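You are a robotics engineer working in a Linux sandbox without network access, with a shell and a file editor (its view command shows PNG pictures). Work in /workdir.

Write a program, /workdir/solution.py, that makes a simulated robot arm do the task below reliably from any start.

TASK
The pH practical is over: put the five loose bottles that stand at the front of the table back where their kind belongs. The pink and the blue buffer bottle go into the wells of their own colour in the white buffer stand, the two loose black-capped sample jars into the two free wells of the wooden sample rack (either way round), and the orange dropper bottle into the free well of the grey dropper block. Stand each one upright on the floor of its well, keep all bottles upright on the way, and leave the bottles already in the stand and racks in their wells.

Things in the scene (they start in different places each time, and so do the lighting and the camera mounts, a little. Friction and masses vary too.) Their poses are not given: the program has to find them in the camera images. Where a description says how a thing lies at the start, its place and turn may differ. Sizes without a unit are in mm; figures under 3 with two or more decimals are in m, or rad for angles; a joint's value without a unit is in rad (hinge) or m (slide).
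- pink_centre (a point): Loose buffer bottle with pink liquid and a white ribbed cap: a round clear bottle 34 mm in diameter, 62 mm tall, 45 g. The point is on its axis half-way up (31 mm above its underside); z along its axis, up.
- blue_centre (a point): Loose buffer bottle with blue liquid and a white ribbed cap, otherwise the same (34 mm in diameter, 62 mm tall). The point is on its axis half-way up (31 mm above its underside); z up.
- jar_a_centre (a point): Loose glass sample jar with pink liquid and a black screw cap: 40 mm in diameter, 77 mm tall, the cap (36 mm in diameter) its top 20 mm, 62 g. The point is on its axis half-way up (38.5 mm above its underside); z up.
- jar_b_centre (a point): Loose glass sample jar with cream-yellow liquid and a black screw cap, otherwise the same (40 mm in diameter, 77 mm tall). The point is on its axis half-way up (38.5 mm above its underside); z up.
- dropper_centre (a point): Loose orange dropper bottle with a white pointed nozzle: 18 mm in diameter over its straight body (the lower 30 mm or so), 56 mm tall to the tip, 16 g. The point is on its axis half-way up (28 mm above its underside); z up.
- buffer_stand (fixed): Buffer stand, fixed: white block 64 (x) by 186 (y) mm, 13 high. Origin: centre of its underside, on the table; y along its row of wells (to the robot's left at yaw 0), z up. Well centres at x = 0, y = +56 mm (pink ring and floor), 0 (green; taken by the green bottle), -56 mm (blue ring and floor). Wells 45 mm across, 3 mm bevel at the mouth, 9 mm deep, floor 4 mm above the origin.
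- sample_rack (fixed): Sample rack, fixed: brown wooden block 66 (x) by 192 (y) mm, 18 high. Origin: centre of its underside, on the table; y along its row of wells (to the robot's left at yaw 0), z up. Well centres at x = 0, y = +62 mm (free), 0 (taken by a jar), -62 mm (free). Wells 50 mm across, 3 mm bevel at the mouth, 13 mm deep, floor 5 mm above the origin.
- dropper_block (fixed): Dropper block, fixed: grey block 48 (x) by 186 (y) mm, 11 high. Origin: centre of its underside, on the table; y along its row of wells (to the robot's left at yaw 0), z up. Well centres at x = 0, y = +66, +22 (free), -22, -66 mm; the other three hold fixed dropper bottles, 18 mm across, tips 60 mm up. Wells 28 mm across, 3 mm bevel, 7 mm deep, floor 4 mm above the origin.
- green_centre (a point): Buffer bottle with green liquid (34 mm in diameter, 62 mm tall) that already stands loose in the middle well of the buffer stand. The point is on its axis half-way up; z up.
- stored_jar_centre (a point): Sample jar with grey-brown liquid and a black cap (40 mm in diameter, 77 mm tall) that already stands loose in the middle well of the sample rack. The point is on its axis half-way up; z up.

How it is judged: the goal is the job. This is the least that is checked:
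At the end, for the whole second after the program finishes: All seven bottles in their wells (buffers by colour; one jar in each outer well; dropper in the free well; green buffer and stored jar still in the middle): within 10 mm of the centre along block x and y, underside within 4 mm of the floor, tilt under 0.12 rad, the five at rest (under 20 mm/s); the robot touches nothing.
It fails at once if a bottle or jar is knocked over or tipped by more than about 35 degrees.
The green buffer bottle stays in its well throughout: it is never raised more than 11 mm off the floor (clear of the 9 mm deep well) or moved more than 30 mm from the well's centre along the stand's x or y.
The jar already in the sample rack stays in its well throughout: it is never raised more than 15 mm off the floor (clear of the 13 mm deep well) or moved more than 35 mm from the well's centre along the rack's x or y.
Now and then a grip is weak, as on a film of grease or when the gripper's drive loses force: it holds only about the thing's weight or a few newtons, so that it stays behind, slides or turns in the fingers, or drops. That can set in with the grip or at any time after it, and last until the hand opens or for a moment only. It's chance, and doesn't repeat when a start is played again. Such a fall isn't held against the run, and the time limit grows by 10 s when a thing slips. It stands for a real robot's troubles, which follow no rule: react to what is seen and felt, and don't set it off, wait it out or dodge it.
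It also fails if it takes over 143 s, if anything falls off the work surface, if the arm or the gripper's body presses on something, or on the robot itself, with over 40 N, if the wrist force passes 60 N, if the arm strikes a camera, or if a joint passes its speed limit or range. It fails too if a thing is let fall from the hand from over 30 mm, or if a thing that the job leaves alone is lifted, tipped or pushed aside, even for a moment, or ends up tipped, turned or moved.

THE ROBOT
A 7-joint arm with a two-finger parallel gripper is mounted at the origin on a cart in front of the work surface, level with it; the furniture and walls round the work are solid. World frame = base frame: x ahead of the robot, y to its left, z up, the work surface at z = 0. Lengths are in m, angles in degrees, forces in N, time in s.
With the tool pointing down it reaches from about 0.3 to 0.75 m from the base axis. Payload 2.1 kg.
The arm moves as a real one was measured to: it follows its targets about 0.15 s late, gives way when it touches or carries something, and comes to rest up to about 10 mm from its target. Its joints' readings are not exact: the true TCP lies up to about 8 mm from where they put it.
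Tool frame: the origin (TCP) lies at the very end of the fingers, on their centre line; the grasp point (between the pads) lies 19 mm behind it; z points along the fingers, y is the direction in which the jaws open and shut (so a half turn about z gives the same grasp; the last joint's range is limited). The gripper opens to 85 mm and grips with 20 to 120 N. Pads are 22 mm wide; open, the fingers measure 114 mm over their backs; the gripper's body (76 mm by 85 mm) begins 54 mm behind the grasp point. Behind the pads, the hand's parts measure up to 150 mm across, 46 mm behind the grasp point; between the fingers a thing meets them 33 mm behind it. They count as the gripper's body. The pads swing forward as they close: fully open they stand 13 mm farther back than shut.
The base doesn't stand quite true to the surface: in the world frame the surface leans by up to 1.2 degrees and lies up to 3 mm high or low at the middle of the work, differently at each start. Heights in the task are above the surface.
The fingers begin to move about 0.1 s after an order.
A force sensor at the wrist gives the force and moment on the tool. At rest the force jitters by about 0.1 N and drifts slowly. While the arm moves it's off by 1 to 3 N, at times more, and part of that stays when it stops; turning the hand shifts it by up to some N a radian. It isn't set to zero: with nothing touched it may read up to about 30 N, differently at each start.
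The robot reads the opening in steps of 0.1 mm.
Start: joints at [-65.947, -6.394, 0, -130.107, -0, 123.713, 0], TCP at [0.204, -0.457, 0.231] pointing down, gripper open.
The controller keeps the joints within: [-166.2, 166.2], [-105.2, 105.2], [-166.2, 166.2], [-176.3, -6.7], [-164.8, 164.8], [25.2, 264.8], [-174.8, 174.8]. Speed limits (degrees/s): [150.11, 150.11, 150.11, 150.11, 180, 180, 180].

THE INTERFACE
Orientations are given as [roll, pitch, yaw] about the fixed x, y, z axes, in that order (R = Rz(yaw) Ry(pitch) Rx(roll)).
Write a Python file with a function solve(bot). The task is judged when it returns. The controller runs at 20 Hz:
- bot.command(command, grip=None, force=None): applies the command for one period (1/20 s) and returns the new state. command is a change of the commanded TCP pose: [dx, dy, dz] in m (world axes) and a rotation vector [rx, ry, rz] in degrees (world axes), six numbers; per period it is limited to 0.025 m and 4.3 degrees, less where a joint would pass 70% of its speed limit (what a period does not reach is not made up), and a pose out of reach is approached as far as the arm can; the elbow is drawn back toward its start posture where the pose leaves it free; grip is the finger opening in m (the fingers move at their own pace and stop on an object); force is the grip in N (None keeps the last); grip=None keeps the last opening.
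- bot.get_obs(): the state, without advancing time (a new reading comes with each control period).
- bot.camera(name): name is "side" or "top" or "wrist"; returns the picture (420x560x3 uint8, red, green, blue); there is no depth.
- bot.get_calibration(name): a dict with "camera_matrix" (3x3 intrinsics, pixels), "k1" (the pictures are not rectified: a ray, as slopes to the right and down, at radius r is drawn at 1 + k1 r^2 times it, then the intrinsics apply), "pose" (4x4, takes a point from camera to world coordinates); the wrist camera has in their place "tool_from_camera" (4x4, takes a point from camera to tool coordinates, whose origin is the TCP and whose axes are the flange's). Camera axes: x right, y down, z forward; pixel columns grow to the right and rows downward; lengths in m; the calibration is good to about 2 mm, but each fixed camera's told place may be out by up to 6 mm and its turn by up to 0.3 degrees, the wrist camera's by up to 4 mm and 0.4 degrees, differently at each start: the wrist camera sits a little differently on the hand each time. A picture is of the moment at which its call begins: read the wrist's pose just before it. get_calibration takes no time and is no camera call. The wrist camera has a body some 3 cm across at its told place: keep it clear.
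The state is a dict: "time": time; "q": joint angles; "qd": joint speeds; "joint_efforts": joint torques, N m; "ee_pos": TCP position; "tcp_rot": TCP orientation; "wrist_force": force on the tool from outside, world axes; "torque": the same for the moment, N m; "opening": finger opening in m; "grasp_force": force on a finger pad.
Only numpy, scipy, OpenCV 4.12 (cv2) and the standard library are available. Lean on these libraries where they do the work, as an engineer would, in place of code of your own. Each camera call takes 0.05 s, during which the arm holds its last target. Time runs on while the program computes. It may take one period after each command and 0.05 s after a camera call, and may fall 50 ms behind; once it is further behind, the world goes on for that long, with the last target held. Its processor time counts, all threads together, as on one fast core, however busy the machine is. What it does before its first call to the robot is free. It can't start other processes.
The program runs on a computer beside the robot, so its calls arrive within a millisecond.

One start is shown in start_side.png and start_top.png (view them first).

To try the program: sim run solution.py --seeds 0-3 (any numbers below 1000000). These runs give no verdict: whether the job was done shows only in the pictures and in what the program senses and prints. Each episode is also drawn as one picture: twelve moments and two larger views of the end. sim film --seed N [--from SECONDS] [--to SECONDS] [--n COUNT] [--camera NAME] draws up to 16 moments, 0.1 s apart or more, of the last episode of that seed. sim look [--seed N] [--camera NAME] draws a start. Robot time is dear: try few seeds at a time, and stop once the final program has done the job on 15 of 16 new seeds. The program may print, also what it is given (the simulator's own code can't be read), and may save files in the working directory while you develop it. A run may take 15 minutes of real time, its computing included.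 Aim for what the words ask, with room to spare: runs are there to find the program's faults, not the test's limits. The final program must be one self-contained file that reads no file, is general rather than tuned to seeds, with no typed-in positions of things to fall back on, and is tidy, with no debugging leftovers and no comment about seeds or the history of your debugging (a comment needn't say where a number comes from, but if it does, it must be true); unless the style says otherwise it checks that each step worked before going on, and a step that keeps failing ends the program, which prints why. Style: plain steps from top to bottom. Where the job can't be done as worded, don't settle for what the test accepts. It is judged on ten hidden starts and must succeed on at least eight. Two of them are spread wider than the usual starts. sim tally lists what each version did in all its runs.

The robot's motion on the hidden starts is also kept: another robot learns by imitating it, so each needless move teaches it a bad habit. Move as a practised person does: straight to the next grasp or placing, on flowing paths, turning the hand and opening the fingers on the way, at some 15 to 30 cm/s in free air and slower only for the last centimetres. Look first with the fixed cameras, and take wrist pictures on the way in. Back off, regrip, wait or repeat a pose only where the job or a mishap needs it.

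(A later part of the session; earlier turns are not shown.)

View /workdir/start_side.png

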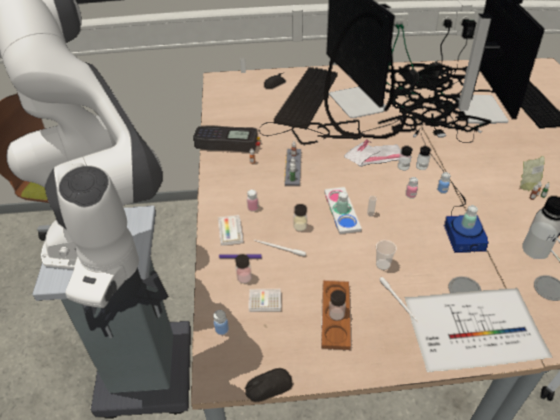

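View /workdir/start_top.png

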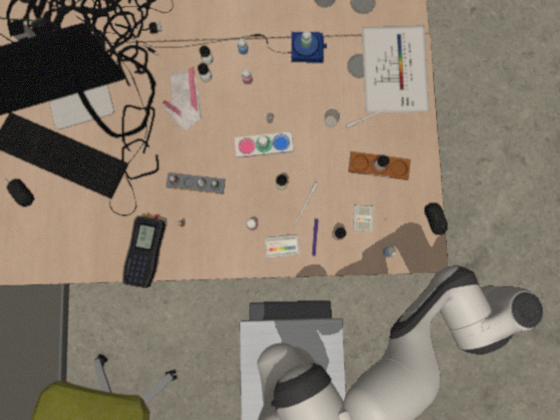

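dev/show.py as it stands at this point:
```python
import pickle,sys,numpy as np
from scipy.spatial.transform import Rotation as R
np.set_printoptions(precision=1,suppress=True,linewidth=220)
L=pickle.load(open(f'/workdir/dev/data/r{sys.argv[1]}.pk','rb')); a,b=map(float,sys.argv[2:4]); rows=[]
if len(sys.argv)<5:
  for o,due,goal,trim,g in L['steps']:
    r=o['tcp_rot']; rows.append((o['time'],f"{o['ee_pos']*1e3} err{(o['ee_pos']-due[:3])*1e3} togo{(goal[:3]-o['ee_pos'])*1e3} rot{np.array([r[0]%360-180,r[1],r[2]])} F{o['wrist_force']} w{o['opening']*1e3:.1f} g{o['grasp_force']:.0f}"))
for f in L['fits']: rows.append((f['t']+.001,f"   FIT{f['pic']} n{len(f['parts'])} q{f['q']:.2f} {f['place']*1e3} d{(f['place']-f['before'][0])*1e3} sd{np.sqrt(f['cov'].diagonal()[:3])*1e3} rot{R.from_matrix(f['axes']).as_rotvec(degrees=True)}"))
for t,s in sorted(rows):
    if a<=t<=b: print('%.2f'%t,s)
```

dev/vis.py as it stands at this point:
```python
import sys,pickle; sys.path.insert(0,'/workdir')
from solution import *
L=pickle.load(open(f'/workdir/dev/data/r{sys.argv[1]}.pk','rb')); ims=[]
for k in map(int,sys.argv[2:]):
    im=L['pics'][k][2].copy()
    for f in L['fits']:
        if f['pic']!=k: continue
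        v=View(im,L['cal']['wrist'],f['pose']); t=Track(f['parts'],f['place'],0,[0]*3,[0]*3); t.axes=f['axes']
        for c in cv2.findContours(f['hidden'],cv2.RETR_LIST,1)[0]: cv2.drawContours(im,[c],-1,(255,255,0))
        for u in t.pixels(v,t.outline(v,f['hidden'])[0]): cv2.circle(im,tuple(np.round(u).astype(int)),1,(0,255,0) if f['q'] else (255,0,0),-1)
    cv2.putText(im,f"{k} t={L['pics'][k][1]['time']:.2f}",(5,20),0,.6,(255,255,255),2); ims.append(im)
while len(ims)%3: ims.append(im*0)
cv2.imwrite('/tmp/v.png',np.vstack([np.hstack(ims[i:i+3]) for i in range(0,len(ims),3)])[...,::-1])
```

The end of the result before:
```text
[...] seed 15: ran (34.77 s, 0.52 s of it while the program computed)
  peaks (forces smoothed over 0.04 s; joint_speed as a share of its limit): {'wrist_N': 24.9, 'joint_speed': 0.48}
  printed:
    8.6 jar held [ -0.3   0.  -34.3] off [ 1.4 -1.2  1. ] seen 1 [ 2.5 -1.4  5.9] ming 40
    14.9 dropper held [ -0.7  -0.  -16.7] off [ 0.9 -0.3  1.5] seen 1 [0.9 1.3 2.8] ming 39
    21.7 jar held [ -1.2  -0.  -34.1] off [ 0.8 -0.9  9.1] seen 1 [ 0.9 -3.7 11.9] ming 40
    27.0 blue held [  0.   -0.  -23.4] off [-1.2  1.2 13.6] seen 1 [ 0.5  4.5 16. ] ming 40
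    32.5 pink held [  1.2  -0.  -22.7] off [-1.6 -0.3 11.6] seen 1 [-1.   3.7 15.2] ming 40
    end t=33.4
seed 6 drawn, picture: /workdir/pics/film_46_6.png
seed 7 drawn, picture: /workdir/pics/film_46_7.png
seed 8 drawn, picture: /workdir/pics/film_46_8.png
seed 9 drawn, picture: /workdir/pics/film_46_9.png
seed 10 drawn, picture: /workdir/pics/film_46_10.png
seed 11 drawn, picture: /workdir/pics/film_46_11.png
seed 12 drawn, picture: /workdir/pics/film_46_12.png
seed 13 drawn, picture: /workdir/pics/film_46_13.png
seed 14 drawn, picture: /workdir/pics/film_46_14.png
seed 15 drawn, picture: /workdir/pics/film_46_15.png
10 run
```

```bash
cd /workdir/dev; c(){ echo == $*; python3 show.py $* | cut -c1-150; }; c 8 11 12.3; c 9 28.8 29.9; c 11 4 5; c 15 25.8 27.0; c 14 7.6 8.5; c 7 20.6 21.3; python3 - <<'E'
import cv2,numpy as np
cv2.imwrite('/tmp/a0.png',np.vstack([cv2.imread(f'../pics/film_46_{s}.png')[675:] for s in (8,9,11,15)]))
E
```

View /tmp/a0.png

```text
== 8 11 12.3
11.00 [ 484.  -326.5   29.1] err[0.  0.  0.9] togo[-0.  -0.  -0.9] rot[  0.3  -0.  -94.2] F[-0.6  1.2  6.1] w60.1 g0
11.05 [ 483.9 -326.5   29. ] err[-0.   0.1  0.8] togo[ 0.  -0.1 -0.8] rot[  0.3  -0.  -94.2] F[-0.6  1.1  6.2] w52.9 g0
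11.10 [ 483.9 -326.5   29. ] err[-0.   0.1  0.7] togo[ 0.  -0.1 -0.7] rot[  0.3  -0.  -94.2] F[-0.6  1.1  6.1] w45.4 g0
11.15 [ 484.  -326.5   28.9] err[0.1 0.  0.7] togo[-0.1 -0.  -0.7] rot[  0.3  -0.  -94.2] F[-0.6  1.3  6.2] w37.8 g0
11.20 [ 484.4 -326.8   29.3] err[ 0.4 -0.2  1.1] togo[-0.4  0.2 -1.1] rot[  0.3  -0.1 -94.2] F[-0.6  1.1  7. ] w33.5 g40
11.25 [ 484.8 -327.1   29.5] err[ 0.9 -0.6  1.2] togo[-0.9  0.6 -1.2] rot[  0.4  -0.1 -94.2] F[-0.3  1.1  6.1] w33.5 g40
11.30 [ 484.7 -327.1   29.2] err[ 0.8 -0.5  0.9] togo[ 93.7 636.7 111.8] rot[  0.3  -0.1 -94.3] F[-0.9  1.7 11.2] w33.5 g40
11.35 [ 484.7 -327.1   29.2] err[ 0.7 -0.5  0.7] togo[ 93.7 636.7 111.8] rot[  0.3  -0.1 -94.2] F[-0.   0.7  7.1] w33.5 g40
11.40 [ 484.1 -326.7   29.2] err[ 0.2 -0.2 -0.1] togo[ 94.2 636.3 111.8] rot[  0.1   0.  -94.2] F[-0.2  0.9  6.1] w33.5 g40
11.45 [ 483.2 -326.1   29.3] err[-0.8  0.4 -1.4] togo[ 95.2 635.7 111.7] rot[ -0.2   0.2 -94.3] F[-0.9  1.4  5.3] w34.0 g13
11.50 [ 482.7 -325.9   29.8] err[-1.2  0.7 -3.3] togo[ 95.6 635.4 111.2] rot[ -0.4   0.3 -94.3] F[-0.7  1.4  5.2] w34.3 g2
11.55 [ 483.3 -326.3   31.5] err[-0.6  0.2 -5.1] togo[ 95.1 635.9 109.4] rot[ -0.5   0.4 -94.3] F[-0.7  1.3  4.9] w34.3 g1
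11.60 [ 484.6 -327.3   35.2] err[ 0.6 -0.7 -6.2] togo[ 93.8 636.8 105.8] rot[ -0.5   0.4 -94.3] F[-0.3  1.5  5.1] w34.3 g1
11.65 [ 486.  -328.4   41. ] err[ 2.  -1.9 -6.3] togo[ 92.4 637.9 100. ] rot[ -0.4   0.3 -94.3] F[-0.1  0.9  4.2] w34.3 g1
11.70 [ 487.  -329.2   49. ] err[ 2.9 -3.  -5.2] togo[ 91.4 638.7  92. ] rot[ -0.3   0.2 -94.3] F[-0.4  0.5  5. ] w34.3 g1
11.75 [ 487.1 -329.4   58.6] err[ 3.  -3.9 -3.3] togo[ 91.3 638.9  82.3] rot[ -0.3   0.2 -94.3] F[-0.1  1.   5.8] w34.3 g0
11.80 [ 486.8 -328.8   69.5] err[ 2.6 -4.5 -0.8] togo[ 91.5 638.4  71.5] rot[ -0.4   0.2 -94.3] F[-0.8 -0.2  6.5] w33.4 g0
11.85 [ 486.8 -327.5   80.9] err[ 2.2 -4.8  1.8] togo[ 91.6 637.   60.1] rot[ -0.5   0.2 -94.2] F[-0.4  0.4  6.9] w25.5 g0
11.90 [ 486.8 -325.    91.9] err[  1.  -10.5 -14. ] togo[-1.  10.5 14. ] rot[ -0.5   0.2 -94. ] F[-0.9 -0.1  7.5] w17.6 g0
11.95 [ 487.2 -321.3  102. ] err[ 1.5 -6.9 -3.8] togo[-1.5  6.9  3.8] rot[ -0.4   0.2 -93.7] F[-0.6  0.3  6.1] w9.4 g0
12.00 [ 489.5 -317.3  111.5] err[ 3.8 -2.9  5.7] togo[-3.8  2.9 -5.7] rot[ -0.   -0.  -93.3] F[0.  2.2 7.7] w1.6 g0
12.05 [ 491.6 -313.8  118.3] err[ 5.9  0.7 12.5] togo[ -5.9  -0.7 -12.5] rot[  0.4  -0.3 -93.1] F[1.4 1.6 9. ] w0.0 g0
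12.10 [ 490.6 -311.1  119.8] err[ 4.9  3.3 13.9] togo[ -4.9  -3.3 -13.9] rot[  0.4  -0.3 -93. ] F[0.7 2.9 9.1] w0.0 g0
12.15 [ 486.9 -309.5  116.3] err[ 1.2  5.  10.5] togo[ -1.2  -5.  -10.5] rot[ -0.   -0.1 -93.1] F[-1.   2.8  7.4] w0.0 g0
12.20 [ 482.  -308.7  111. ] err[-3.7  5.8  5.1] togo[ 3.7 -5.8 -5.1] rot[ -0.6   0.2 -93.3] F[-1.6  1.7  6. ] w0.0 g0
12.25 [ 478.4 -309.1  106.3] err[-7.3  5.4  0.5] togo[ 7.3 -5.4 -0.5] rot[ -1.1   0.4 -93.5] F[-1.8  0.8  5.2] w0.0 g0
12.30 [ 477.7 -310.4  103.8] err[-8.1  4.1 -2.1] togo[ 8.1 -4.1  2.1] rot[ -1.1   0.4 -93.6] F[-1.4  0.8  5.1] w0.0 g0
== 9 28.8 29.9
28.81 [543.5  24.2  21.9] err[0.3 0.4 0.6] togo[-0.3 -0.4 -0.6] rot[  0.3   0.1 -82.9] F[-4.  -3.1 -5.6] w36.7 g0
28.86 [543.5  24.2  21.9] err[0.3 0.3 0.6] togo[-0.3 -0.3 -0.6] rot[  0.3   0.1 -82.9] F[-4.1 -2.9 -5.5] w29.3 g0
28.91 [543.4  24.2  21.8] err[0.3 0.4 0.5] togo[-0.3 -0.4 -0.5] rot[  0.3   0.1 -82.9] F[-4.1 -3.1 -5.6] w21.7 g0
28.96 [543.5  24.2  21.9] err[0.4 0.4 0.6] togo[-0.4 -0.4 -0.6] rot[  0.3   0.1 -82.9] F[-4.2 -3.  -4.7] w16.4 g39
29.01 [543.8  24.3  22. ] err[0.7 0.5 0.7] togo[-0.7 -0.5 -0.7] rot[  0.3   0.1 -82.8] F[-3.9 -3.  -5.6] w16.4 g39
29.06 [543.8  24.3  21.9] err[0.6 0.5 0.6] togo[86.3 54.3 89.6] rot[  0.3   0.1 -82.8] F[-4.  -2.9 -4.5] w16.4 g39
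29.11 [543.7  24.3  21.9] err[0.5 0.5 0.4] togo[86.4 54.3 89.6] rot[  0.3   0.1 -82.8] F[-3.4 -2.9 -4.1] w16.4 g39
29.16 [543.   24.2  21.9] err[-0.1  0.4 -0.4] togo[87.1 54.4 89.6] rot[  0.    0.1 -82.8] F[-3.5 -3.1 -4.7] w16.4 g39
29.21 [542.   24.2  22.1] err[-1.2  0.4 -1.8] togo[88.1 54.4 89.5] rot[ -0.3   0.1 -82.8] F[-4.3 -3.  -6.1] w17.0 g21
29.26 [541.4  24.2  22.6] err[-1.7  0.3 -3.9] togo[88.7 54.4 89. ] rot[ -0.6   0.1 -82.8] F[-4.4 -3.  -6.4] w17.8 g4
29.31 [542.   24.2  24.4] err[-1.2  0.4 -5.8] togo[88.1 54.4 87.2] rot[ -0.8   0.1 -82.8] F[-4.3 -3.3 -7.4] w18.0 g1
29.36 [543.3  24.2  28.1] err[ 0.2  0.3 -7. ] togo[86.7 54.5 83.4] rot[ -0.7   0.1 -82.8] F[-4.6 -3.2 -6.6] w18.0 g1
29.41 [545.1  24.2  34.3] err[ 1.9  0.3 -7. ] togo[85.  54.5 77.3] rot[ -0.6   0.1 -82.8] F[-3.2 -2.  -7.1] w18.0 g0
29.46 [546.4  24.2  42.6] err[ 3.3  0.3 -5.7] togo[83.6 54.5 69. ] rot[ -0.5   0.1 -82.8] F[-2.9 -3.3 -6.2] w15.3 g0
29.51 [547.2  24.1  52.7] err[ 4.1  0.2 -3.2] togo[82.8 54.6 58.9] rot[ -0.5   0.  -82.8] F[-3.1 -3.2 -6.6] w12.0 g0
29.56 [547.5  24.   63.8] err[  2.9  -0.8 -16.8] togo[-2.9  0.8 16.8] rot[ -0.4   0.  -82.8] F[-4.2 -3.6 -6.5] w4.1 g0
29.61 [548.2  24.1  75.4] err[ 3.6 -0.7 -5.2] togo[-3.6  0.7  5.2] rot[ -0.2  -0.  -82.8] F[-3.7 -4.4 -4.8] w0.1 g0
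29.66 [549.9  24.5  86.2] err[ 5.3 -0.2  5.6] togo[-5.3  0.2 -5.6] rot[  0.3  -0.1 -82.8] F[-3.9 -3.  -3.1] w0.0 g0
29.71 [550.8  25.1  93.8] err[ 6.2  0.3 13.2] togo[ -6.2  -0.3 -13.2] rot[  0.6  -0.1 -82.7] F[-4.  -3.1 -1.7] w0.0 g0
29.76 [549.7  25.4  95.7] err[ 5.   0.6 15.1] togo[ -5.   -0.6 -15.1] rot[  0.7  -0.2 -82.7] F[-3.4 -2.8 -1.5] w0.0 g0
29.81 [545.8  25.3  92.3] err[ 1.1  0.5 11.7] togo[ -1.1  -0.5 -11.7] rot[  0.2  -0.1 -82.7] F[-3.6 -3.2 -3.4] w0.0 g0
29.86 [540.5  25.   86.6] err[-4.1  0.2  6. ] togo[ 4.1 -0.2 -6. ] rot[ -0.5  -0.1 -82.7] F[-5.2 -3.6 -5.6] w0.0 g0
== 11 4 5
4.02 [ 363.8 -337.9   17.9] err[-1.2  0.2  0.9] togo[ 1.2 -0.2 -0.9] rot[ -0.4  -0.1 -83.2] F[-5.6  3.7 -4.2] w21.7 g0
4.07 [ 363.9 -338.    18. ] err[-1.   0.1  1. ] togo[ 1.  -0.1 -1. ] rot[ -0.3  -0.1 -83.3] F[-6.1  3.5 -3.4] w16.5 g39
4.12 [ 364.1 -338.1   18. ] err[-0.8 -0.   1. ] togo[ 0.8  0.  -1. ] rot[ -0.3  -0.1 -83.3] F[-6.5  3.4 -2. ] w16.5 g39
4.17 [ 364.1 -338.2   18. ] err[-0.8 -0.1  1. ] togo[223.3 709.6 107. ] rot[ -0.3  -0.1 -83.4] F[-6.3  3.7 -2.4] w16.5 g39
4.22 [ 364.1 -338.1   18. ] err[-0.8 -0.   0.7] togo[223.3 709.6 107. ] rot[ -0.3  -0.1 -83.4] F[-6.4  3.6 -1.9] w16.5 g39
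4.27 [ 364.2 -338.    18. ] err[-0.7  0.1 -0.1] togo[223.2 709.4 107. ] rot[ -0.2  -0.  -83.5] F[-6.1  3.6 -3.2] w16.5 g39
4.32 [ 364.4 -337.8   18. ] err[-0.5  0.3 -1.5] togo[223.  709.3 107. ] rot[ -0.1   0.1 -83.7] F[-5.8  3.5 -4.8] w17.4 g15
4.37 [ 364.9 -337.8   18.2] err[ 0.   0.3 -3.7] togo[222.5 709.2 106.8] rot[ -0.    0.1 -83.8] F[-5.7  3.8 -5. ] w18.0 g3
4.42 [ 365.8 -338.2   19.3] err[ 0.9 -0.1 -6.2] togo[221.6 709.6 105.7] rot[  0.1   0.2 -83.8] F[-5.8  3.8 -5.6] w18.0 g1
4.47 [ 366.8 -339.    22.1] err[ 1.9 -0.8 -8.3] togo[220.6 710.4 102.9] rot[  0.2   0.2 -83.7] F[-6.1  4.2 -5.9] w18.0 g1
4.52 [ 367.6 -340.1   27.2] err[ 2.7 -2.  -9.2] togo[219.8 711.5  97.8] rot[  0.2   0.1 -83.7] F[-6.   3.9 -6.3] w18.0 g1
4.57 [ 368.4 -341.2   34.8] err[ 3.4 -3.4 -8.5] togo[219.  712.6  90.3] rot[  0.1   0.1 -83.6] F[-6.2  3.5 -6.1] w17.8 g0
4.62 [ 368.9 -341.9   44.5] err[ 3.7 -4.6 -6.6] togo[218.5 713.3  80.5] rot[  0.1   0.  -83.6] F[-6.6  3.2 -5.9] w14.6 g0
4.67 [ 369.  -341.8   55.7] err[ 3.5 -5.5 -3.6] togo[218.4 713.2  69.3] rot[  0.    0.  -83.6] F[-6.3  3.6 -5. ] w9.7 g0
4.72 [ 369.3 -340.7   67.6] err[  2.1  -9.7 -18.2] togo[-2.1  9.7 18.2] rot[ -0.1   0.  -83.7] F[-6.3  2.8 -4.4] w1.7 g0
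4.77 [ 369.9 -338.7   79.3] err[ 2.8 -7.6 -6.5] togo[-2.8  7.6  6.5] rot[ -0.1  -0.1 -83.6] F[-7.4  3.8 -4.4] w0.0 g0
4.82 [ 372.  -336.8   90.1] err[ 4.9 -5.7  4.3] togo[-4.9  5.7 -4.3] rot[  0.1  -0.5 -83.3] F[-5.9  3.3 -2.7] w0.0 g0
4.87 [ 373.7 -334.6   97.9] err[ 6.6 -3.5 12.1] togo[ -6.6   3.5 -12.1] rot[  0.3  -0.9 -82.9] F[-4.4  3.8 -0.9] w0.0 g0
4.92 [ 373.3 -332.   100.5] err[ 6.2 -0.9 14.7] togo[ -6.2   0.9 -14.7] rot[  0.4  -1.1 -82.7] F[-5.   4.2 -1.4] w0.0 g0
4.97 [ 370.  -328.9   97.9] err[ 2.9  2.1 12.1] togo[ -2.9  -2.1 -12.1] rot[  0.1  -0.8 -82.6] F[-4.7  3.  -2.9] w0.0 g0
== 15 25.8 27.0
25.82 [556.4 242.9 117.8] err[-4.9  1.9  0.7] togo[ 11.4  23.2 -93.6] rot[  0.1   0.5 -79. ] F[-1.4 -1.2  3.2] w33.5 g40
25.87 [560.2 250.3 113.7] err[-3.5  1.7 -1.9] togo[  7.7  15.8 -89.5] rot[  0.1   0.5 -80.5] F[-2.  -1.   2.9] w33.5 g40
25.87    FIT40 n1 q0.49 [556.3 320.3  -4.6] d[-5.9 -1.5  1.5] sd[0.6 1.1 2. ] rot[0.1 0.  5.2]
25.87    FIT40 n2 q0.91 [ -1.    0.1 -21.2] d[-1.   0.1  2.2] sd[0.3 0.2 0.7] rot[ 0.4 -2.5  0. ]
25.97 [566.5 263.1 105.9] err[ 0.1  3.7 -4.2] togo[ -5.    1.4 -80.2] rot[  0.1   0.6 -82.6] F[-0.4 -0.4  2.5] w33.5 g40
26.02 [567.8 267.1 102.1] err[ 0.9  4.5 -4.1] togo[ -6.4  -2.6 -76.4] rot[ -0.1   0.5 -83.3] F[-0.6  0.   4.6] w33.5 g40
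26.07 [566.9 268.5  97.1] err[-0.2  4.  -4.6] togo[ -5.5  -4.  -71.4] rot[ -0.4   0.4 -83.7] F[-0.9 -0.2  4.5] w33.5 g40
26.12 [564.6 267.9  90.7] err[-2.2  2.5 -5.9] togo[ -3.2  -3.4 -65. ] rot[ -0.8   0.2 -84. ] F[-1.7 -1.2  4.3] w33.5 g40
26.17 [562.9 266.3  83.7] err[-3.3  0.6 -7.3] togo[ -1.4  -1.8 -58. ] rot[ -1.1   0.1 -84.2] F[-1.5 -1.4  3.4] w33.5 g40
26.17    FIT41 n1 q0.51 [553.4 319.9  -6. ] d[-2.9 -0.4 -1.4] sd[0.4 1.3 1.6] rot[ 0.2 -0.   5.5]
26.17    FIT41 n2 q0.81 [ -2.4  -0.2 -21. ] d[-2.5 -0.2  2.4] sd[0.4 0.2 0.6] rot[ 0.1 -0.9  0. ]
26.27 [561.7 263.4  70.4] err[-2.4 -1.8 -8.6] togo[ -3.    0.8 -46.2] rot[ -1.1   0.1 -84.5] F[-1.7 -2.2  2.2] w33.5 g40
26.32 [561.8 262.8  65.3] err[-1.3 -2.2 -7.3] togo[ -3.1   1.4 -41.1] rot[ -1.    0.1 -84.5] F[-1.4 -2.4  2.9] w33.5 g40
26.37 [562.  262.9  61. ] err[-0.2 -1.8 -5.2] togo[ -3.2   1.2 -36.8] rot[ -0.8   0.1 -84.5] F[-1.3 -2.2  3.3] w33.5 g40
26.42 [561.5 263.6  56.1] err[ 0.  -1.  -3.5] togo[ -2.7   0.6 -31.9] rot[ -0.7   0.2 -84.5] F[-1.2 -2.5  3.7] w33.5 g40
26.47 [560.4 264.3  50.7] err[-0.4 -0.1 -2.7] togo[ -1.6  -0.2 -26.5] rot[ -0.7   0.2 -84.4] F[-1.2 -2.   3.6] w33.5 g40
26.52 [559.  264.9  44.6] err[-1.3  0.5 -2.7] togo[ -0.2  -0.8 -20.4] rot[ -0.6   0.1 -84.4] F[-1.3 -1.4  3.3] w33.5 g40
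26.57 [557.8 265.1  38.5] err[-2.1  0.8 -3.4] togo[  0.9  -1.  -15.3] rot[ -0.6   0.1 -84.4] F[-2.2 -1.3  3.1] w33.5 g40
26.62 [557.7 265.3  34.8] err[-1.7  1.1 -2.1] togo[  1.   -1.2 -12.6] rot[ -0.5   0.1 -84.3] F[-9.2 -4.5 10.7] w33.5 g40
26.67 [559.1 265.8  35.2] err[-0.2  1.5  0.3] togo[ 0.2 -1.5 -0.3] rot[ -0.2   0.2 -84.3] F[-1.7 -1.3  4.1] w33.5 g40
26.72 [559.3 265.8  35.1] err[0.  1.6 0.2] togo[-0.  -1.6 -0.2] rot[ -0.2   0.2 -84.3] F[-6.5 -2.9 11. ] w33.5 g41
26.77 [559.2 265.7  35. ] err[-0.   1.5  0.1] togo[ 0.  -1.5 -0.1] rot[ -0.2   0.2 -84.3] F[-1.7 -1.5  3.5] w39.5 g0
26.82 [559.4 265.4  35. ] err[0.1 1.2 0.1] togo[-0.1 -1.2 -0.1] rot[ -0.2   0.2 -84.4] F[-1.2 -1.5  3.8] w46.8 g0
26.87 [559.5 265.   34.9] err[0.3 0.8 0.1] togo[-0.3 -0.8 -0.1] rot[ -0.2   0.1 -84.4] F[-1.5 -1.6  3.6] w54.1 g0
26.92 [559.7 264.6  35. ] err[0.5 0.4 0.1] togo[-0.5 -0.4 -0.1] rot[ -0.2   0.1 -84.4] F[-1.5 -1.6  3.6] w61.0 g0
26.92    FIT42 n2 q0.70 [559.2 268.6  13.9] d[1.7 3.2 2.4] sd[0.2 0.3 0.6] rot[ 0.4 -0.9 -0. ]
== 14 7.6 8.5
7.62 [697.1 173.4 137.4] err[ 0.8 -0.6 -1.7] togo[  0.4   3.3 -88.6] rot[  -0.3   -0.3 -100.2] F[ 4.7  4.7 -1.1] w37.0 g40
7.63    FIT11 n1 q0.47 [685.  117.1   6.3] d[-0.8  0.3  0.8] sd[0.5 1.9 1.1] rot[  0.3  -0.3 -11.2]
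7.63    FIT11 n2 q0.78 [  0.2   0.3 -35. ] d[ 1.1  0.3 -0.2] sd[0.3 0.2 0.4] rot[ 0.7 -1.5  0. ]
7.72 [695.3 176.4 123.5] err[-2.2  0.4 -5. ] togo[  1.5   0.6 -74. ] rot[  -0.8   -0.7 -100.1] F[ 4.8  4.6 -3.3] w37.0 g40
7.78 [695.  177.1 115.7] err[-2.6  0.6 -6.6] togo[  1.8  -0.1 -66.2] rot[  -0.9   -0.8 -100. ] F[ 3.9  4.7 -2.6] w37.0 g40
7.83 [696.  177.  108.1] err[-1.6  0.3 -7.5] togo[  0.8  -0.  -58.6] rot[  -0.9   -0.8 -100. ] F[ 4.9  4.9 -2.7] w37.0 g40
7.88 [697.6 176.4 100.6] err[ 0.1 -0.3 -8. ] togo[ -0.8   0.6 -51.1] rot[  -0.7   -0.7 -100.1] F[ 4.1  4.2 -2.3] w37.0 g40
7.92 [699.  175.4  93.4] err[ 1.6 -1.4 -8.1] togo[ -2.1   1.6 -43.9] rot[  -0.5   -0.7 -100.2] F[ 5.1  4.2 -3. ] w37.0 g40
7.93    FIT12 n1 q0.00 [685.  117.1   6.3] d[0. 0. 0.] sd[1.  2.1 1.4] rot[  0.3  -0.3 -11.2]
7.93    FIT12 n2 q0.76 [ -0.1   0.5 -35. ] d[ 0.8  0.5 -0.1] sd[0.3 0.2 0.5] rot[ 0.9 -1.3  0. ]
8.03 [699.6 174.2  80.5] err[ 2.5 -2.7 -6.9] togo[ -2.8   2.8 -31. ] rot[  -0.3   -0.6 -100.3] F[ 5.1  4.1 -3.1] w37.0 g40
8.07 [699.3 174.4  75.6] err[ 2.3 -2.5 -5.1] togo[ -2.4   2.6 -26.1] rot[  -0.3   -0.6 -100.2] F[ 4.7  3.9 -2.7] w37.0 g40
8.12 [698.9 175.1  71.3] err[ 2.  -1.8 -3. ] togo[ -2.1   1.8 -21.8] rot[  -0.2   -0.6 -100.1] F[ 5.3  4.  -2.5] w37.0 g40
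8.18 [698.5 176.   66.7] err[ 1.7 -1.  -1.8] togo[ -1.7   1.  -18.2] rot[  -0.2   -0.6 -100. ] F[ 4.8  4.7 -2.8] w37.0 g40
8.22 [698.2 176.6  62. ] err[ 1.3 -0.4 -1.4] togo[ -1.4   0.4 -14.5] rot[  -0.1   -0.6 -100. ] F[ 4.5  4.4 -2.8] w37.0 g40
8.28 [698.3 175.9  59.7] err[ 1.5 -1.   0.9] togo[ -1.5   1.  -13.2] rot[  -0.    -0.7 -100. ] F[-2.3  2.6  9. ] w37.0 g41
8.32 [698.3 176.1  59.8] err[ 1.4 -0.9  0.1] togo[-1.4  0.9 -0.1] rot[  -0.1   -0.6 -100.1] F[-1.4  1.6 10.9] w37.0 g41
8.38 [698.3 176.1  60.1] err[ 1.5 -0.9  0.4] togo[-1.5  0.9 -0.4] rot[  -0.1   -0.5 -100.3] F[-0.5  1.9  7.4] w37.0 g41
8.43 [698.3 176.7  60.4] err[ 1.4 -0.2  0.7] togo[-1.4  0.2 -0.7] rot[  -0.1   -0.4 -100.4] F[ 4.7  3.5 -1.5] w43.0 g0
8.47 [698.  177.6  60.4] err[1.2 0.6 0.7] togo[-1.2 -0.6 -0.7] rot[  -0.2   -0.2 -100.6] F[ 4.4  3.8 -1.9] w50.3 g0
== 7 20.6 21.3
20.61 [705.3  99.   70.5] err[-2.  -0.3 -7.3] togo[  1.3   1.1 -36.2] rot[ -0.9  -0.  -98.3] F[ 2.2 -7.5  0.1] w16.2 g39
20.66 [705.9  98.6  65.8] err[-1.3 -0.9 -6.7] togo[  0.7   1.6 -31.5] rot[ -0.8  -0.  -98.3] F[ 2.3 -7.5  0.2] w16.2 g39
20.71 [706.6  98.3  61.5] err[-0.5 -1.3 -5.7] togo[ -0.    1.8 -27.2] rot[ -0.6   0.  -98.3] F[ 2.  -7.8 -0. ] w16.2 g39
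20.76 [707.2  98.4  57.4] err[ 0.2 -1.3 -4.6] togo[ -0.6   1.7 -23.1] rot[ -0.5   0.  -98.3] F[ 2.3 -7.7  0.9] w16.2 g39
20.81 [707.4  98.8  53.4] err[ 0.5 -1.  -3.7] togo[ -0.8   1.3 -19.1] rot[ -0.5   0.  -98.3] F[ 2.6 -7.3  1. ] w16.2 g39
20.86 [707.5  99.4  49.5] err[ 0.7 -0.5 -3. ] togo[ -0.9   0.7 -15.2] rot[ -0.4   0.  -98.2] F[ 2.4 -6.9  0.9] w16.2 g39
20.91 [707.5 100.1  45.7] err[ 0.8  0.1 -2.5] togo[ -0.9   0.  -12.5] rot[ -0.4   0.  -98.2] F[ 2.1 -6.7  0.6] w16.2 g39
20.96 [707.7 100.6  42.3] err[ 1.   0.5 -2.1] togo[ -1.1  -0.4 -10.1] rot[ -0.4  -0.  -98.1] F[ 2.2 -6.9  0.5] w16.2 g39
21.01 [707.9 100.7  39.4] err[ 1.3  0.6 -1.7] togo[-1.3 -0.6 -8.1] rot[ -0.3  -0.  -98.1] F[ 2.2 -6.7  0.5] w16.2 g39
21.06 [708.2 100.6  37. ] err[ 1.6  0.4 -1.2] togo[-1.6 -0.4 -6.7] rot[ -0.2  -0.1 -98.1] F[ 2.5 -7.4  0.2] w16.2 g39
21.11 [708.4 100.3  35.5] err[ 1.8  0.1 -0.3] togo[-1.8 -0.1 -6.3] rot[ -0.2  -0.1 -98.1] F[-1.4 -6.6 10.5] w16.2 g40
21.16 [708.5 100.4  35.7] err[1.9 0.2 0.2] togo[-1.9 -0.2 -0.2] rot[ -0.1  -0.1 -98.1] F[ 0.5 -7.3  5.8] w16.2 g40
21.21 [708.5 100.3  35.7] err[1.9 0.2 0.2] togo[-1.9 -0.2 -0.2] rot[ -0.1  -0.1 -98.1] F[ 0.4 -7.3  5.6] w16.2 g39
21.26 [708.5 100.4  35.8] err[1.9 0.2 0.2] togo[-1.9 -0.2 -0.2] rot[ -0.1  -0.2 -98.1] F[ 2.  -7.2  0.5] w22.1 g0
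```

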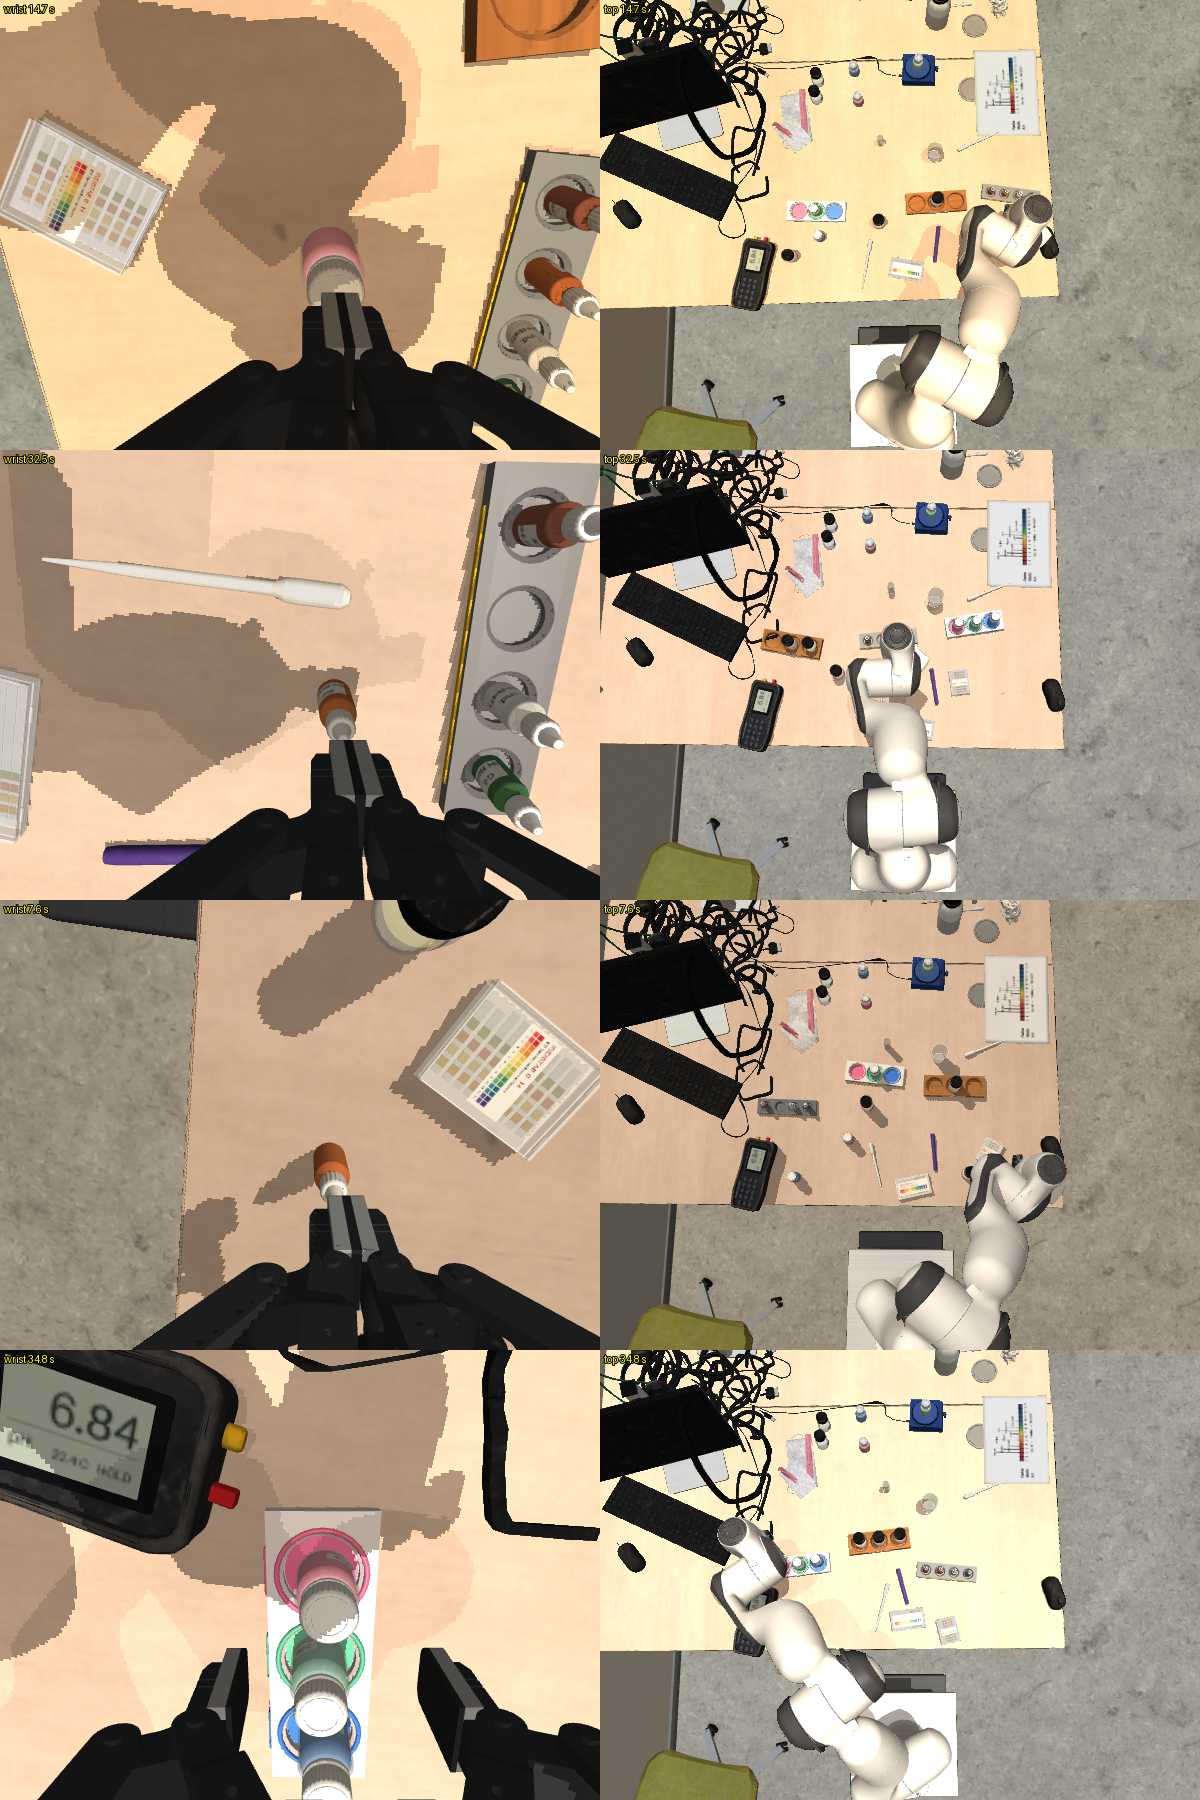

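```bash
cd /workdir/dev; python3 show.py 15 0 40 f | grep " n1 "; python3 show.py 14 0 9 f | grep " n1 "; python3 vis.py 14 8 9 10 11 12 13; cp /tmp/v.png /tmp/v1.png;  python3 vis.py 15 28 29 30 38 39 40 41 42 48
```

View /tmp/v1.png

View /tmp/v.png

```text
6.42    FIT8 n1 q0.98 [636.5  72.3 -15.2] d[16.   3.8 -8.1] sd[1.  0.3 1.8] rot[0.2 0.2 6.2]
6.72    FIT9 n1 q0.52 [635.7  69.7 -19.5] d[-0.8 -2.6 -4.4] sd[0.6 0.4 1.6] rot[ 0.2 -0.   6.2]
7.02    FIT10 n1 q0.47 [628.8  67.3  -9.9] d[-6.9 -2.4  9.6] sd[0.4 0.7 1.3] rot[ 0.9 -0.4  6.6]
7.32    FIT11 n1 q0.77 [624.7  67.9  -3.9] d[-4.1  0.6  6. ] sd[0.2 0.7 0.8] rot[1.1 0.3 6.4]
7.62    FIT12 n1 q0.82 [625.4  68.6  -0.5] d[0.6 0.8 3.5] sd[0.2 1.  0.6] rot[0.9 0.3 6.3]
12.92    FIT18 n1 q0.00 [ 527.8 -141.9   -1.4] d[0. 0. 0.] sd[8. 8. 5.] rot[ 0.  0. -6.]
13.22    FIT19 n1 q0.78 [ 524.7 -146.     1. ] d[-3.  -4.1  2.5] sd[1.8 1.4 3.2] rot[ 0.1 -0.  -5.9]
13.52    FIT20 n1 q0.94 [ 524.6 -144.7   -0.8] d[-0.1  1.3 -1.8] sd[0.3 0.3 0.9] rot[ 0.3  0.  -6.5]
13.82    FIT21 n1 q0.98 [ 524.3 -141.    -1.4] d[-0.3  3.7 -0.7] sd[0.2 0.2 0.6] rot[ 0.2  0.1 -6.5]
19.77    FIT28 n1 q0.59 [633.1  67.8  -9.9] d[ 7.8 -0.9 -9.4] sd[0.6 0.7 1.2] rot[-0.1  0.1  6.2]
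20.07    FIT29 n1 q0.73 [630.5  70.7 -10.5] d[-2.7  2.9 -0.6] sd[0.4 0.3 1.1] rot[-0.8  0.2  6. ]
20.37    FIT30 n1 q0.68 [628.1  69.7  -9.3] d[-2.4 -1.   1.2] sd[0.4 0.2 1.4] rot[-0.6  0.   6. ]
20.67    FIT31 n1 q0.59 [624.7  68.8  -5.5] d[-3.4 -0.9  3.7] sd[0.4 0.3 1.3] rot[-0.4 -0.1  6.1]
20.97    FIT32 n1 q0.00 [624.7  68.8  -5.5] d[0. 0. 0.] sd[1.  0.9 1.6] rot[-0.4 -0.1  6.1]
25.27    FIT38 n1 q0.70 [562.2 321.7  -6.1] d[12.3  2.2 -5.4] sd[0.9 0.2 1.9] rot[0.1 0.1 5.8]
25.57    FIT39 n1 q0.00 [562.2 321.7  -6.1] d[0. 0. 0.] sd[1.3 1.  2.2] rot[0.1 0.1 5.8]
25.87    FIT40 n1 q0.49 [556.3 320.3  -4.6] d[-5.9 -1.5  1.5] sd[0.6 1.1 2. ] rot[0.1 0.  5.2]
26.17    FIT41 n1 q0.51 [553.4 319.9  -6. ] d[-2.9 -0.4 -1.4] sd[0.4 1.3 1.6] rot[ 0.2 -0.   5.5]
30.77    FIT47 n1 q0.51 [563.1 326.3  -5.2] d[9.7 6.5 0.8] sd[0.6 0.2 1.2] rot[-0.   0.1  5.6]
31.07    FIT48 n1 q0.00 [563.1 326.3  -5.2] d[0. 0. 0.] sd[1.4 1.3 1.8] rot[-0.   0.1  5.6]
31.37    FIT49 n1 q0.64 [554.9 319.7  -5.1] d[-8.2 -6.6  0.2] sd[0.6 0.4 1.9] rot[0.5 0.5 5.8]
31.67    FIT50 n1 q0.43 [552.2 319.4  -3.8] d[-2.7 -0.3  1.3] sd[0.6 0.5 1.9] rot[0.8 0.4 5.9]
6.73    FIT8 n1 q0.44 [687.4 116.4   4.6] d[ 8.  11.4 -1. ] sd[0.6 1.2 1.6] rot[  0.1   0.  -11.2]
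7.03    FIT9 n1 q0.61 [686.8 116.4   4.3] d[-0.6 -0.  -0.3] sd[0.4 1.5 1.1] rot[  0.3  -0.  -11.1]
7.33    FIT10 n1 q0.54 [685.8 116.8   5.5] d[-1.   0.4  1.2] sd[0.5 1.8 1.1] rot[  0.4  -0.3 -11.1]
7.63    FIT11 n1 q0.47 [685.  117.1   6.3] d[-0.8  0.3  0.8] sd[0.5 1.9 1.1] rot[  0.3  -0.3 -11.2]
7.93    FIT12 n1 q0.00 [685.  117.1   6.3] d[0. 0. 0.] sd[1.  2.1 1.4] rot[  0.3  -0.3 -11.2]
```

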